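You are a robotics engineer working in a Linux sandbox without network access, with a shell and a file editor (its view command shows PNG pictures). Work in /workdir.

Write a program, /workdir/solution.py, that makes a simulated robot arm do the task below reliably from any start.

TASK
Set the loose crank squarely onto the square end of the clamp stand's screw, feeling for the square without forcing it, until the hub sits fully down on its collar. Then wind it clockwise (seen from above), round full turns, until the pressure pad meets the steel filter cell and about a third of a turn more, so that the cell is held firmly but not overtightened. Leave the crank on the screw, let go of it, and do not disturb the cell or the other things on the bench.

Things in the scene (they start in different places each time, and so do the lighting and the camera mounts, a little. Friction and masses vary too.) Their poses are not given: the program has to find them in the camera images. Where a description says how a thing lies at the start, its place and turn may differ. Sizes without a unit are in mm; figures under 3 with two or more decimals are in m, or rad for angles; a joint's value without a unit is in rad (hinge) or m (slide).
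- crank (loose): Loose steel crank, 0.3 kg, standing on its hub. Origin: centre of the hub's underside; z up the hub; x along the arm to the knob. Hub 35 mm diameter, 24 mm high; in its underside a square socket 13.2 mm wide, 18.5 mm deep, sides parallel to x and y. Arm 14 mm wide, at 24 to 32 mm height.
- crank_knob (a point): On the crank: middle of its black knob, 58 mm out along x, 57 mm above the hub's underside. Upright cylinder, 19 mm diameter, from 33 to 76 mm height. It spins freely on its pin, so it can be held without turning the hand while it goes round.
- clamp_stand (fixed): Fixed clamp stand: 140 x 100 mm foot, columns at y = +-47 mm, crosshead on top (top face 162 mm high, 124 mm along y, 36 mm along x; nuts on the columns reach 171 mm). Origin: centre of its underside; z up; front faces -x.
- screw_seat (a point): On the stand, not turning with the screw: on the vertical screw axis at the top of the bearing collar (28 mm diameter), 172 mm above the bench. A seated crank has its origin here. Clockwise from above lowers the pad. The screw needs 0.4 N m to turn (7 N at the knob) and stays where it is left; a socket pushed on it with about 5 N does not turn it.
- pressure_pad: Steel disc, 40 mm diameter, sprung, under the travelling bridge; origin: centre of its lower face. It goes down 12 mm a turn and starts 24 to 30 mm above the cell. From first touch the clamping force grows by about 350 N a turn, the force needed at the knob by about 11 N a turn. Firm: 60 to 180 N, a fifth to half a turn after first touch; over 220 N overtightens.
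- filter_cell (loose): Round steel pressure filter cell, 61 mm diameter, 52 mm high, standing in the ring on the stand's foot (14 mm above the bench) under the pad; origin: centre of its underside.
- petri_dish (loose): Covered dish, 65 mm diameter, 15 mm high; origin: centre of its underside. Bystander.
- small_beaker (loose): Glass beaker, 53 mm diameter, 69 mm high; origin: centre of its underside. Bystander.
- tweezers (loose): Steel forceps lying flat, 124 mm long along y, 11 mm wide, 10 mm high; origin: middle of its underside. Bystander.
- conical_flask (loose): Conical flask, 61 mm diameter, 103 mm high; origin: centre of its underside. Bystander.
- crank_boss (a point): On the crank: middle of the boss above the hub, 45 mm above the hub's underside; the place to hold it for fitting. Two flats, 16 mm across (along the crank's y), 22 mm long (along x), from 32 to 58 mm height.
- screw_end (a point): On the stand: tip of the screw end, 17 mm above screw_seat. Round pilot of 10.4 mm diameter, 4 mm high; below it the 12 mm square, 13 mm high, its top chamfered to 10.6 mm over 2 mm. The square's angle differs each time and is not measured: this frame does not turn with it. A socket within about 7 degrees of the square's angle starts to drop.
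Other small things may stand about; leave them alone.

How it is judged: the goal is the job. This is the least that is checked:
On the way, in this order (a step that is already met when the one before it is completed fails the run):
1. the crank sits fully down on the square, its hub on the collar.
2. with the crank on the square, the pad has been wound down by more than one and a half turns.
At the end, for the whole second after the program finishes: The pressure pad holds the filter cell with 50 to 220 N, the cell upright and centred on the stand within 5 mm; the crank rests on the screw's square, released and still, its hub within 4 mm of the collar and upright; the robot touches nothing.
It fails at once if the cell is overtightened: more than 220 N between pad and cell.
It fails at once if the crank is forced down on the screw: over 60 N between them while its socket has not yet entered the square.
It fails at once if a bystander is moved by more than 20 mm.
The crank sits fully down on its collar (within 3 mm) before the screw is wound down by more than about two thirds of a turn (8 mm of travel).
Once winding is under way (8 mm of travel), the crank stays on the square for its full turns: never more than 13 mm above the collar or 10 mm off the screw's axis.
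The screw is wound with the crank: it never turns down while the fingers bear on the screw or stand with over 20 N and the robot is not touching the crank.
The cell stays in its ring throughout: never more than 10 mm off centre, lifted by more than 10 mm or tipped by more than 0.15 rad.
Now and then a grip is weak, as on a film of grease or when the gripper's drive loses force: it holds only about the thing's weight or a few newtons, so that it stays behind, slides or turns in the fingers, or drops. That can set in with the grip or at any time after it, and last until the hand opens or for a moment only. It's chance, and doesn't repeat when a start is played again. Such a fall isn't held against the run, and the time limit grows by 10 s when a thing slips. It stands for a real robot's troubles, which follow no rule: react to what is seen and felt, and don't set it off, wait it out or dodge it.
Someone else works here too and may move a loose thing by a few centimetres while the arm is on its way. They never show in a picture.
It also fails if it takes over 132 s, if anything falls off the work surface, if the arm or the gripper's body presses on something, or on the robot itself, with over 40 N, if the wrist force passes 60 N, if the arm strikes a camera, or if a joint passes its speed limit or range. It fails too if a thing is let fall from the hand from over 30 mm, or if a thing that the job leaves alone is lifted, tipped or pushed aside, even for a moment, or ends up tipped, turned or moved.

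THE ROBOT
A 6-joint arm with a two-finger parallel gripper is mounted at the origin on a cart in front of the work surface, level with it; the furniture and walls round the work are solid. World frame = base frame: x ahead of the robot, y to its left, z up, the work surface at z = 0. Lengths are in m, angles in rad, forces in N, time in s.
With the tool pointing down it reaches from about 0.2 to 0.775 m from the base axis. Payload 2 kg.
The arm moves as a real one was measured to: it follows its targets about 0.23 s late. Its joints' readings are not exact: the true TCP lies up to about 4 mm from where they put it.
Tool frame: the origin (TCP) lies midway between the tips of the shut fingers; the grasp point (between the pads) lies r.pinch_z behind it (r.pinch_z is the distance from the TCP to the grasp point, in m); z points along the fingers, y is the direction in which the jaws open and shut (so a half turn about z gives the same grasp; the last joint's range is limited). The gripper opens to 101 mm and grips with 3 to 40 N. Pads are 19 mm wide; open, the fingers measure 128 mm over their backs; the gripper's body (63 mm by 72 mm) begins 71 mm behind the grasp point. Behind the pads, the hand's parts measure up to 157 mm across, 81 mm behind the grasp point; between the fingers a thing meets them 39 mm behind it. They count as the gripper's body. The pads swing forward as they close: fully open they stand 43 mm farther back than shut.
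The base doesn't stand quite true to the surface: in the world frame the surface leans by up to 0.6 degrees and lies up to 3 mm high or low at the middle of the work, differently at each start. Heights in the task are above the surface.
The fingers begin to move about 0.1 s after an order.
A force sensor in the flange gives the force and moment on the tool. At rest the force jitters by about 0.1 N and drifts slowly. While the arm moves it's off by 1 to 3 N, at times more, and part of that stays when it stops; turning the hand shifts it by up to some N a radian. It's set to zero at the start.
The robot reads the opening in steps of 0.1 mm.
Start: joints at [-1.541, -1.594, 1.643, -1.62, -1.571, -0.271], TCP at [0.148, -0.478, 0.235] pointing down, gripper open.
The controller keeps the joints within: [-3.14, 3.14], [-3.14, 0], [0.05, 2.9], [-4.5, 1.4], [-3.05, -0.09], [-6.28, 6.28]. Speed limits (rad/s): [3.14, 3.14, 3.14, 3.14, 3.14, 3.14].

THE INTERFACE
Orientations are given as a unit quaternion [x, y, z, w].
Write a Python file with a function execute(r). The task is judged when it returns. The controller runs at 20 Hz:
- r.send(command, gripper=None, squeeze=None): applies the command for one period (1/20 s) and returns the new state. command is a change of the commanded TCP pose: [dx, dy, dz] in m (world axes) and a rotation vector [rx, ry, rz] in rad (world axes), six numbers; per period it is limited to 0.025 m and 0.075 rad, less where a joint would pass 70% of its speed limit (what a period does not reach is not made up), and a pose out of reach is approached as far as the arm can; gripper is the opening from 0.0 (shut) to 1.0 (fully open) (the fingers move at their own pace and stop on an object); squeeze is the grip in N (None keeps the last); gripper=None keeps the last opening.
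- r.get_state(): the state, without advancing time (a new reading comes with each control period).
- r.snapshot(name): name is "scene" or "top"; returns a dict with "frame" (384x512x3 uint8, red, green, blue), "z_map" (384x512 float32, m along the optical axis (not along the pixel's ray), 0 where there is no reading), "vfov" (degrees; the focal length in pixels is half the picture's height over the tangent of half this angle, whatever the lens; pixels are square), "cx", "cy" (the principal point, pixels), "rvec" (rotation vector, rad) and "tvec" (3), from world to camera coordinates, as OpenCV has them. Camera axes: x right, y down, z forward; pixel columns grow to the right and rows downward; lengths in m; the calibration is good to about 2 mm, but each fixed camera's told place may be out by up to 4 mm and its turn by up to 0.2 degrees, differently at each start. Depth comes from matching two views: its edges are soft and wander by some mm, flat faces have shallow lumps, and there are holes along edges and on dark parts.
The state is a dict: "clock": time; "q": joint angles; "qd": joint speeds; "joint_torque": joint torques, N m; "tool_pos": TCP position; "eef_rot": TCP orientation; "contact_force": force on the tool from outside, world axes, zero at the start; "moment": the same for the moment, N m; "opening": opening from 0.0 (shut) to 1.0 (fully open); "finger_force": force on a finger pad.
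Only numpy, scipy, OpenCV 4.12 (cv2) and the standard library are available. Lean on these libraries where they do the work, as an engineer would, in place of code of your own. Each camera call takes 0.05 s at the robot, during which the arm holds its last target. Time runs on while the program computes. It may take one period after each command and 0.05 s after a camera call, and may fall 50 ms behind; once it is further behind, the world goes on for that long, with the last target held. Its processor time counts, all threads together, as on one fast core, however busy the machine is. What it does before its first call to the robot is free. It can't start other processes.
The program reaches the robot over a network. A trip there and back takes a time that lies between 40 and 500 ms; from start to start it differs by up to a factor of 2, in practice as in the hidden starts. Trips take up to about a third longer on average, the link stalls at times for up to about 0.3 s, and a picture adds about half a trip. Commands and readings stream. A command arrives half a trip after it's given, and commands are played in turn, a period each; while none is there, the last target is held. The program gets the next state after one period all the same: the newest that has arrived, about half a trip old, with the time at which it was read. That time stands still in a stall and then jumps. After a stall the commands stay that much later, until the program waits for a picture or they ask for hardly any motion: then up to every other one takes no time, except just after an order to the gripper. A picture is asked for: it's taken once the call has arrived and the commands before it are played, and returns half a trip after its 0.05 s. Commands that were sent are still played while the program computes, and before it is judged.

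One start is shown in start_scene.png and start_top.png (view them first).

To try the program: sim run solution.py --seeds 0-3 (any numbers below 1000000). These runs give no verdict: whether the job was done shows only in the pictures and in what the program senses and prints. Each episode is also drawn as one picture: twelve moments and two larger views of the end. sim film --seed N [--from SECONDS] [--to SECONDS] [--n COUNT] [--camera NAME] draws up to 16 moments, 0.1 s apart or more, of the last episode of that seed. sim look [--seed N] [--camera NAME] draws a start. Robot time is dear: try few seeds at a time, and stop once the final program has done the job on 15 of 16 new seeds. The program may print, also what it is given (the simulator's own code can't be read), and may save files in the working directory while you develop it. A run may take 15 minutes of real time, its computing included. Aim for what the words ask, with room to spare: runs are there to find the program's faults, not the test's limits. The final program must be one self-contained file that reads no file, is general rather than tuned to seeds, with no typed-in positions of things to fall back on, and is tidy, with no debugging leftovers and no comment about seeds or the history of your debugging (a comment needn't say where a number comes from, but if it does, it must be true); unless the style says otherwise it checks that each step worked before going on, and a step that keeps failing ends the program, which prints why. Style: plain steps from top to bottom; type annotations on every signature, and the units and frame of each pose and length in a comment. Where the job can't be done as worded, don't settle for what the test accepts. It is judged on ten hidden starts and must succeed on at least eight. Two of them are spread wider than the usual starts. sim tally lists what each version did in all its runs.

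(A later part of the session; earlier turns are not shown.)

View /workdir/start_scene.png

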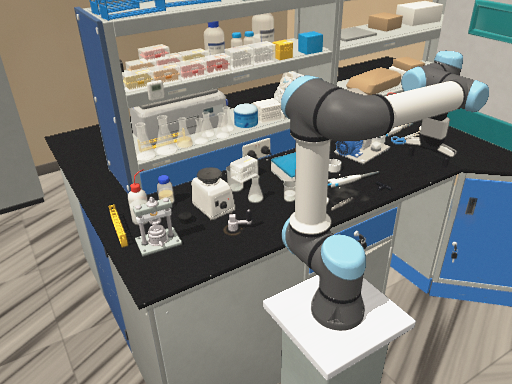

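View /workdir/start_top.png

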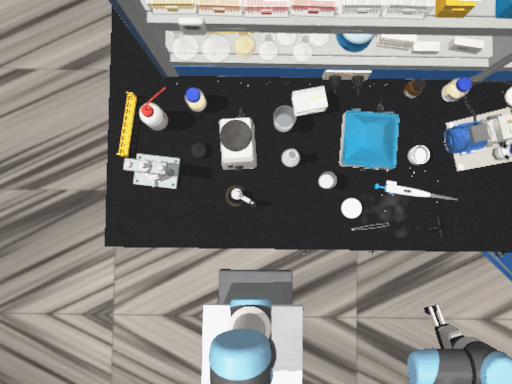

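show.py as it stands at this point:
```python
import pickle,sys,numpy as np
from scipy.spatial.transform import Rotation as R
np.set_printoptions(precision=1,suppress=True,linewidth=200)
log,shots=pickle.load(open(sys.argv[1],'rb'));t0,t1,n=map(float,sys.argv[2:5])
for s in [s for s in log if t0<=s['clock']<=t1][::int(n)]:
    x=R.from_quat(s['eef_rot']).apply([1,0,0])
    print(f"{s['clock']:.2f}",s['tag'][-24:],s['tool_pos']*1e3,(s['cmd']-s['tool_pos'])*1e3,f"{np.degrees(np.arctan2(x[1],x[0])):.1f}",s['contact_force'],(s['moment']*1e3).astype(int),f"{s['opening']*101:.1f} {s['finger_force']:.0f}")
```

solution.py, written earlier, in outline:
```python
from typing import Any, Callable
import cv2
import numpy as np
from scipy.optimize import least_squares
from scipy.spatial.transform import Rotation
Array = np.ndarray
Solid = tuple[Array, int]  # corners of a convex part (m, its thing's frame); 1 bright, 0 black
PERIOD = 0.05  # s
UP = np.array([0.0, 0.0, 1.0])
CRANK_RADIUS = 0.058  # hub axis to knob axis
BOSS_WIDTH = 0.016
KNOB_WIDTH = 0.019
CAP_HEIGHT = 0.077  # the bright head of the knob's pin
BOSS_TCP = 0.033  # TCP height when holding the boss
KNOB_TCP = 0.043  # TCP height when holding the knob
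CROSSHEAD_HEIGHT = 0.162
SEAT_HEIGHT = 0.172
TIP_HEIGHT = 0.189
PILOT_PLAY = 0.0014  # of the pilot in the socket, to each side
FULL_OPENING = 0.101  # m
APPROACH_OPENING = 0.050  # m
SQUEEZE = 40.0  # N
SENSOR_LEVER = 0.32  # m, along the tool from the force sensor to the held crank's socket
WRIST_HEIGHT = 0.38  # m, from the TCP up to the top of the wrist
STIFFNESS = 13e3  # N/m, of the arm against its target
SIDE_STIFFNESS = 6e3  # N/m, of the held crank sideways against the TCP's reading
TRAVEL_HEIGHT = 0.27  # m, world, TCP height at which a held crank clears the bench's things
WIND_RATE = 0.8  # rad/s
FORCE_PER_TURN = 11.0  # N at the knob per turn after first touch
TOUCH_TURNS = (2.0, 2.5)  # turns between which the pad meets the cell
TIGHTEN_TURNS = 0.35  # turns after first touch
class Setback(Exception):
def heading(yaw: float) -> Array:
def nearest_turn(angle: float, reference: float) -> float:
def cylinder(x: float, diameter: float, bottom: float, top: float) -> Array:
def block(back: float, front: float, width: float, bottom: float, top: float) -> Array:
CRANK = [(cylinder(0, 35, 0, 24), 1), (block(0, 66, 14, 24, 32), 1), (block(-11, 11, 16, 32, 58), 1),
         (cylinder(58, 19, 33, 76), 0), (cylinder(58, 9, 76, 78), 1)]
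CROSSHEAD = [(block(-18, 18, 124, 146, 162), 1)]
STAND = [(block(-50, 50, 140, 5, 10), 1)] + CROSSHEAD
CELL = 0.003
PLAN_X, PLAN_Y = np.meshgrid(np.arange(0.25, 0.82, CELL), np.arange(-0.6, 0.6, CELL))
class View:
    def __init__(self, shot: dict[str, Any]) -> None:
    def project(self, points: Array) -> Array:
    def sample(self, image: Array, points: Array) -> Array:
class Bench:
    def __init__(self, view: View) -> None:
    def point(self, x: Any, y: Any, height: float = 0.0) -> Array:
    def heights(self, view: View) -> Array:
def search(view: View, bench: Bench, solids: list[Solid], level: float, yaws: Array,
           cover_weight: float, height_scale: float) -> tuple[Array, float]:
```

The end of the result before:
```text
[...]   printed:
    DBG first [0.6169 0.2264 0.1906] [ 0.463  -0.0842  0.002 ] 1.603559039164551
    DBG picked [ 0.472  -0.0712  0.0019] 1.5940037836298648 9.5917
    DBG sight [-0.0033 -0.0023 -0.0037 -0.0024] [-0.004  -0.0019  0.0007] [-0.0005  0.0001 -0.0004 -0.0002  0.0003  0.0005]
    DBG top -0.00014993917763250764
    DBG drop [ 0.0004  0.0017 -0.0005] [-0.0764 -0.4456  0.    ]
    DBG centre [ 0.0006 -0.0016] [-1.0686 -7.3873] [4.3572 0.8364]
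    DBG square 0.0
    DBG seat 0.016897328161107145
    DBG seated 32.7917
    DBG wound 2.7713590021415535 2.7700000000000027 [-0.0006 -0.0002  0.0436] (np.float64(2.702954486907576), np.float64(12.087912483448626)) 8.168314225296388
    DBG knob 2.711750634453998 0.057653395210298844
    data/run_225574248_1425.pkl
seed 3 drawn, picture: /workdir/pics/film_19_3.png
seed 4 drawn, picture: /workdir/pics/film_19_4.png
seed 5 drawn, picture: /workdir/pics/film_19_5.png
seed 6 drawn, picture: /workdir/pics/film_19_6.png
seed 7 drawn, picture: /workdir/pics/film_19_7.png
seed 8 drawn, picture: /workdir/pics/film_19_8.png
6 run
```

```bash
cd /workdir; python3 show.py data/run_225494667_1370.pkl 6.3 11 2; python3 show.py data/run_225505872_1374.pkl 6.8 11 2;python3 show.py data/run_225574248_1425.pkl 4.7 5.5 2; python3 show.py data/run_225546772_1372.pkl 2.9 3.5 2; sim film --seed 4 --from 7 --to 10 --n 4; sim film --seed 6 --from 7.5 --to 10.4 --n 8
```

```text
6.31 pick_crank/move [378.9 -75.8 110. ] [ 42.9 -13.   -2.7] 51.7 [4.6 0.9 0.3] [157 -23  51] 50.0 0
6.41 pick_crank/move [378.9 -75.8 110. ] [ 73.2 -22.2  -4.5] 51.7 [4.7 1.  0.4] [149 -25  57] 50.0 0
6.50 pick_crank/move [379.5 -75.9 109.9] [ 85.1 -25.8  -5.2] 51.7 [3.6 1.7 0.2] [203  95  57] 50.0 0
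6.61 pick_crank/move [386.8 -78.1 109.9] [ 77.8 -23.6  -7.1] 51.7 [2.9 1.3 0. ] [218 166  47] 50.0 0
6.69 pick_crank/move [400.3 -82.2 109.8] [ 64.3 -19.5 -12.5] 51.8 [ 3.1  0.7 -0.3] [191 115  67] 50.0 0
6.81 pick_crank/move [426.7 -90.4 109.1] [ 37.9 -11.3 -20.3] 51.8 [ 3.1  2.  -1.5] [  57 -184   55] 50.0 0
6.91 pick_crank/move [445.5 -96.2 107.4] [ 19.1  -5.5 -29.3] 51.9 [6.5 1.5 0.4] [ -16 -315   48] 50.0 0
7.00 pick_crank/move [455.3 -99.1 105.1] [  9.3  -2.6 -39. ] 51.9 [5.8 0.2 0.3] [  -6 -238   47] 50.0 0
7.09 pick_crank/move [ 460.3 -100.6  101.8] [  4.3  -1.2 -47.5] 51.9 [4.6 0.1 0.1] [   5 -198   44] 50.0 0
7.19 pick_crank/move [ 462.8 -101.3   96.1] [  1.8  -0.5 -52.5] 51.9 [4.8 0.  0.3] [  18 -181   55] 50.0 0
7.31 pick_crank/move [ 464.1 -101.7   86.5] [  0.5  -0.1 -51.5] 51.9 [6.2 0.7 1.3] [  17 -156   54] 50.0 0
7.40 pick_crank/move [ 464.5 -101.8   77.2] [  0.1   0.  -47.6] 51.9 [4.6 0.5 0.6] [  30 -149   46] 50.0 0
7.51 pick_crank/move [ 464.7 -101.9   65.2] [ -0.1   0.1 -37.5] 51.9 [4.6 0.4 0.7] [  46 -142   47] 50.0 0
7.60 pick_crank/settle [ 464.8 -101.9   55.1] [ -0.2   0.1 -27.5] 51.9 [4.9 1.2 1.3] [  23 -152   57] 50.0 0
7.70 pick_crank/settle [ 464.8 -101.8   45.2] [ -0.1   0.1 -17.6] 51.9 [5.6 1.  0.4] [  27 -158   48] 50.0 0
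7.79 pick_crank/settle [ 464.7 -101.8   37.9] [ -0.1   0.  -10.3] 51.9 [5.8 0.4 0.1] [  30 -147   58] 50.0 0
7.91 pick_crank/settle [ 464.6 -101.8   32.1] [-0.   0.  -4.4] 51.9 [4.8 1.6 0.1] [  24 -157   52] 50.0 0
8.01 pick_crank/settle [ 464.6 -101.7   29.6] [ 0.  -0.  -1.9] 51.9 [4.6 1.2 0.2] [  41 -162   50] 50.0 0
8.11 pick_crank/settle [ 464.6 -101.7   28.5] [ 0.  -0.  -0.8] 51.9 [4.5 0.8 0.1] [  26 -143   49] 50.0 0
8.20 pick_crank/settle [ 464.6 -101.8   28. ] [ 0.  -0.  -0.4] 51.9 [ 4.9  0.7 -0. ] [  25 -158   56] 50.0 0
8.31 pick_crank/grip [ 464.6 -101.8   27.8] [-0.  -0.  -0.1] 51.9 [4.9 0.8 0.2] [  41 -155   46] 50.0 0
8.40 pick_crank/grip [ 464.6 -101.8   27.7] [ 0.  -0.  -0.1] 51.9 [4.6 1.1 0.2] [  24 -162   55] 50.0 0
8.51 pick_crank/grip [ 464.6 -101.8   27.7] [ 0. -0. -0.] 51.9 [4.9 1.2 0.1] [  47 -144   49] 50.0 0
8.60 pick_crank/grip [ 464.6 -101.8   27.7] [ 0. -0. -0.] 51.9 [4.7 0.8 0.1] [  31 -161   62] 50.0 0
8.69 pick_crank/grip [ 464.8 -101.9   27.8] [-0.2  0.1 -0.1] 51.9 [5.6 0.9 0.2] [ -41 -299   60] 43.9 0
8.79 pick_crank/grip [ 464.8 -101.9   28. ] [-0.2  0.1 -0.3] 51.9 [-0.7  3.4 22.3] [ 924 1659   67] 32.5 32
8.90 pick_crank/grip [ 465.  -102.    28.2] [-0.4  0.2 -0.6] 51.9 [ 2.5  1.6 10.5] [393 583  60] 32.3 34
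9.00 pick_crank/grip [ 465.  -102.    28.2] [-0.4  0.2 -0.6] 51.9 [ 2.7  1.5 10.4] [391 582  53] 32.3 34
6.80 pick_crank/settle [471.6 -22.7  44. ] [-0.   0.  -4.7] -139.6 [ 2.  -2.5  0.6] [-58 -56 -56] 50.0 0
6.90 pick_crank/settle [471.5 -22.7  41.4] [ 0.  -0.  -2.1] -139.6 [ 1.5 -3.1  0.4] [-57 -50 -58] 50.0 0
7.00 pick_crank/settle [471.5 -22.7  40.2] [ 0.  -0.  -0.9] -139.6 [ 1.3 -2.7  0.4] [-62 -60 -48] 50.0 0
7.10 pick_crank/settle [471.6 -22.7  39.7] [ 0.  -0.  -0.4] -139.6 [ 1.2 -2.6  0.4] [-55 -53 -38] 50.0 0
7.20 pick_crank/grip [471.6 -22.7  39.5] [ 0.  -0.  -0.2] -139.6 [ 1.5 -2.7  0.4] [-52 -45 -34] 50.0 0
7.29 pick_crank/grip [471.6 -22.7  39.4] [ 0.  -0.  -0.1] -139.6 [ 1.5 -2.7  0.6] [-63 -57 -59] 50.0 0
7.40 pick_crank/grip [471.6 -22.7  39.3] [-0. -0. -0.] -139.6 [ 1.6 -2.8  0.6] [-65 -53 -42] 50.0 0
7.50 pick_crank/grip [471.6 -22.7  39.3] [-0.  0. -0.] -139.6 [ 1.4 -2.8  0.2] [-70 -58 -56] 48.9 0
7.60 pick_crank/grip [471.6 -22.7  39.3] [-0. -0. -0.] -139.6 [ 1.6 -2.9  0.3] [-58 -70 -54] 36.5 0
7.70 pick_crank/grip [471.6 -22.7  39.3] [-0. -0.  0.] -139.6 [ 1.5 -2.7  0.6] [-46 -63 -51] 23.7 0
7.80 pick_crank/grip [471.8 -22.7  39.6] [-0.3  0.1 -0.3] -139.6 [ 0.6 -2.5  5.8] [ 71 259 -41] 14.7 35
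7.90 pick_crank/grip [471.8 -22.8  39.6] [-0.3  0.1 -0.3] -139.6 [ 1.  -2.7  5.3] [ 59 176 -47] 14.7 35
8.00 pick_crank/grip [471.8 -22.8  39.6] [-0.3  0.1 -0.3] -139.6 [ 2.2 -3.2 -0.2] [-121 -206  -59] 15.0 27
8.10 pick_crank/grip [471.8 -22.8  39.5] [-0.2  0.1 -0.2] -139.6 [ 2.2 -3.   1.9] [-123 -292  -25] 15.2 20
8.20 pick_crank/grip [471.8 -22.8  39.5] [-0.2  0.1 -0.2] -139.6 [ 2.3 -3.3  1.8] [-125 -291  -51] 15.2 20
8.30 sight_held_crank/move [471.8 -22.8  39.5] [-0.2  0.1  0.7] -139.6 [ 2.2 -2.9  1.9] [-121 -282  -56] 15.2 20
8.40 sight_held_crank/move [471.8 -22.8  39.5] [-0.2  0.1  7.3] -139.6 [ 2.5 -2.9  2.1] [-122 -293  -48] 15.2 20
8.50 sight_held_crank/move [471.8 -22.8  39.5] [-0.2  0.1 20.2] -139.6 [ 2.2 -2.8  1.7] [-117 -292  -46] 15.2 20
8.60 sight_held_crank/move [471.7 -22.7  39.5] [-0.1  0.  38.6] -139.6 [ 1.8 -2.7 -0.6] [-117 -215  -47] 15.2 20
8.69 sight_held_crank/move [471.4 -22.6  40.6] [ 0.2 -0.  60.4] -139.6 [ 1.5 -2.9 -1. ] [-135 -149  -41] 15.2 19
8.80 sight_held_crank/move [471.4 -22.6  46.1] [ 0.2 -0.  80.9] -139.6 [ 2.  -2.9 -2.6] [-185 -121  -42] 15.2 17
8.90 sight_held_crank/move [471.5 -22.7  56.3] [ 0.1 -0.  98.4] -139.6 [ 1.1 -3.  -2.2] [-95 -78 -53] 14.7 17
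4.73 ck_crank/stand_back/move [370.7 -69.2 200.6] [  3.5   6.6 -90.6] 89.1 [ 5.7  5.8 -1. ] [143 127   4] 50.0 0
4.84 _crank/stand_back/settle [372.6 -65.7 200.1] [  1.6   3.1 -90.1] 90.5 [5.7 6.8 0.9] [155 130  13] 50.0 0
4.95 _crank/stand_back/settle [373.8 -64.1 195.5] [  0.4   1.5 -85.5] 91.2 [4.6 6.8 1.4] [114 129  19] 50.0 0
5.04 _crank/stand_back/settle [374.6 -63.6 181.8] [ -0.5   1.  -71.8] 91.5 [4.9 5.8 2.1] [113 142  22] 50.0 0
5.14 _crank/stand_back/settle [375.2 -63.5 158. ] [ -1.1   0.9 -48. ] 91.6 [4.8 5.4 0.3] [102 142  14] 50.0 0
5.24 _crank/stand_back/settle [375.  -63.2 135.2] [ -0.9   0.6 -25.2] 91.7 [ 5.5  6.5 -1.3] [125 159  18] 50.0 0
5.34 _crank/stand_back/settle [374.6 -62.9 121.6] [ -0.4   0.3 -11.6] 91.7 [ 4.1  6.  -0.6] [120 157  20] 50.0 0
5.44 _crank/stand_back/settle [374.3 -62.7 115.1] [-0.2  0.1 -5.1] 91.7 [5.2 5.8 0.1] [114 175  19] 50.0 0
2.92 ck_crank/stand_back/move [ 273.8 -301.5  217.9] [60.2 87.  -8.6] -1.0 [-1.7 -0.4 -1.4] [109  92  -5] 50.0 0
3.02 ck_crank/stand_back/move [ 285.2 -285.4  216.3] [60.  86.6 -8.6] 5.6 [-2.  -1.1 -0.8] [101 105   0] 50.0 0
3.12 ck_crank/stand_back/move [ 297.7 -267.7  214.5] [57.9 83.7 -8.2] 12.8 [-4.1  0.5 -0.7] [109 111  -2] 50.0 0
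3.23 ck_crank/stand_back/move [ 311.1 -248.8  212.6] [54.1 78.3 -7.7] 20.5 [-1.8 -1.8 -0.3] [121 118   5] 50.0 0
3.32 ck_crank/stand_back/move [ 322.2 -233.1  211.1] [51.6 74.8 -7.3] 26.9 [-0.2 -2.1  0.1] [135 133  13] 50.0 0
3.42 ck_crank/stand_back/move [ 334.7 -215.2  209.3] [46.6 67.6 -6.6] 34.1 [-3.3  0.1  0.1] [151 142  10] 50.0 0
picture: /workdir/pics/part_0_4.png
picture: /workdir/pics/part_1_6.png
```

View /workdir/pics/part_1_6.png

```bash
cd /workdir; python3 - <<'E'
import pickle
from solution import *
for f in ('run_225494667_1370','run_225505872_1374','run_225546772_1372','run_225550924_1371','run_225559515_1404','run_225574248_1425'):
    log,sh=pickle.load(open(f'data/{f}.pkl','rb'))
    g=[s for s in log if s['tag']=='pick_crank/grip']
    print(f,np.round([ (s['opening']*101,s['finger_force'],s['contact_force'][2]-g[0]['contact_force'][2]) for s in g[-8::3]],1).tolist())
    w=[s for s in log if s['tag']=='wind']
    if w: print('  wind open',np.ptp([s['opening']*101 for s in w]),min(s['finger_force'] for s in w), np.ptp([s['contact_force'][2] for s in w]))
E
```

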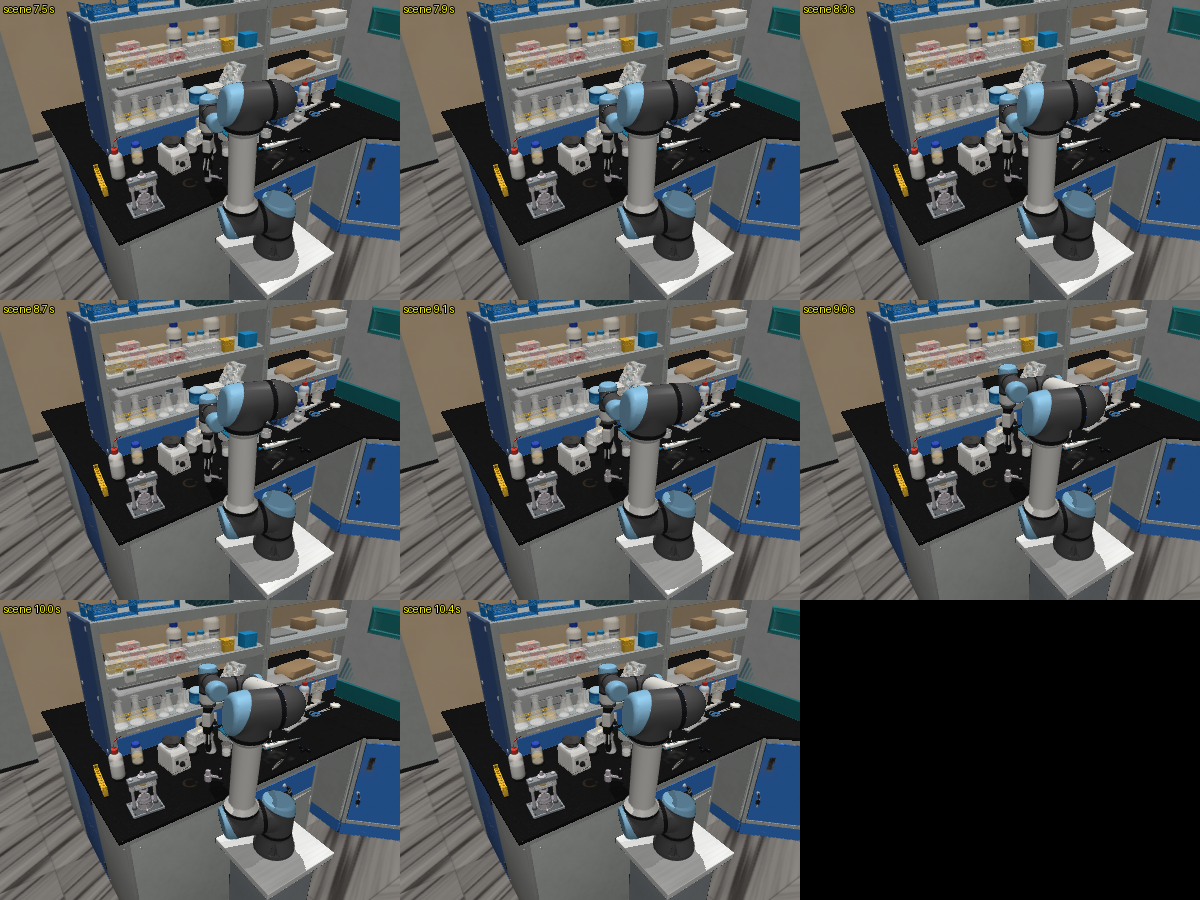

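```text
run_225494667_1370 [[43.9, 0.2, 0.0], [32.3, 34.4, 10.2], [32.3, 34.4, 10.2]]
run_225505872_1374 [[14.7, 34.9, 4.9], [15.2, 20.9, 1.4], [15.2, 20.0, 1.5]]
run_225546772_1372 [[25.9, 0.0, -0.5], [14.6, 34.8, 5.6], [14.6, 34.8, 5.8]]
  wind open 0.0 35.29418218844512 11.309807646262039
run_225550924_1371 [[25.9, 0.0, -0.1], [14.8, 35.3, 5.8], [14.8, 35.3, 6.2]]
  wind open 0.0 34.450948701705784 12.916333273133162
run_225559515_1404 [[22.6, 0.0, -0.1], [14.8, 35.9, 3.5], [14.8, 35.9, 3.4]]
  wind open 0.13727182539683014 34.55766289494932 11.616246655600566
run_225574248_1425 [[22.8, 0.7, 2.2], [14.8, 35.1, 6.0], [14.8, 35.1, 6.0]]
  wind open 0.0 34.587639989331365 8.512029844654782
```

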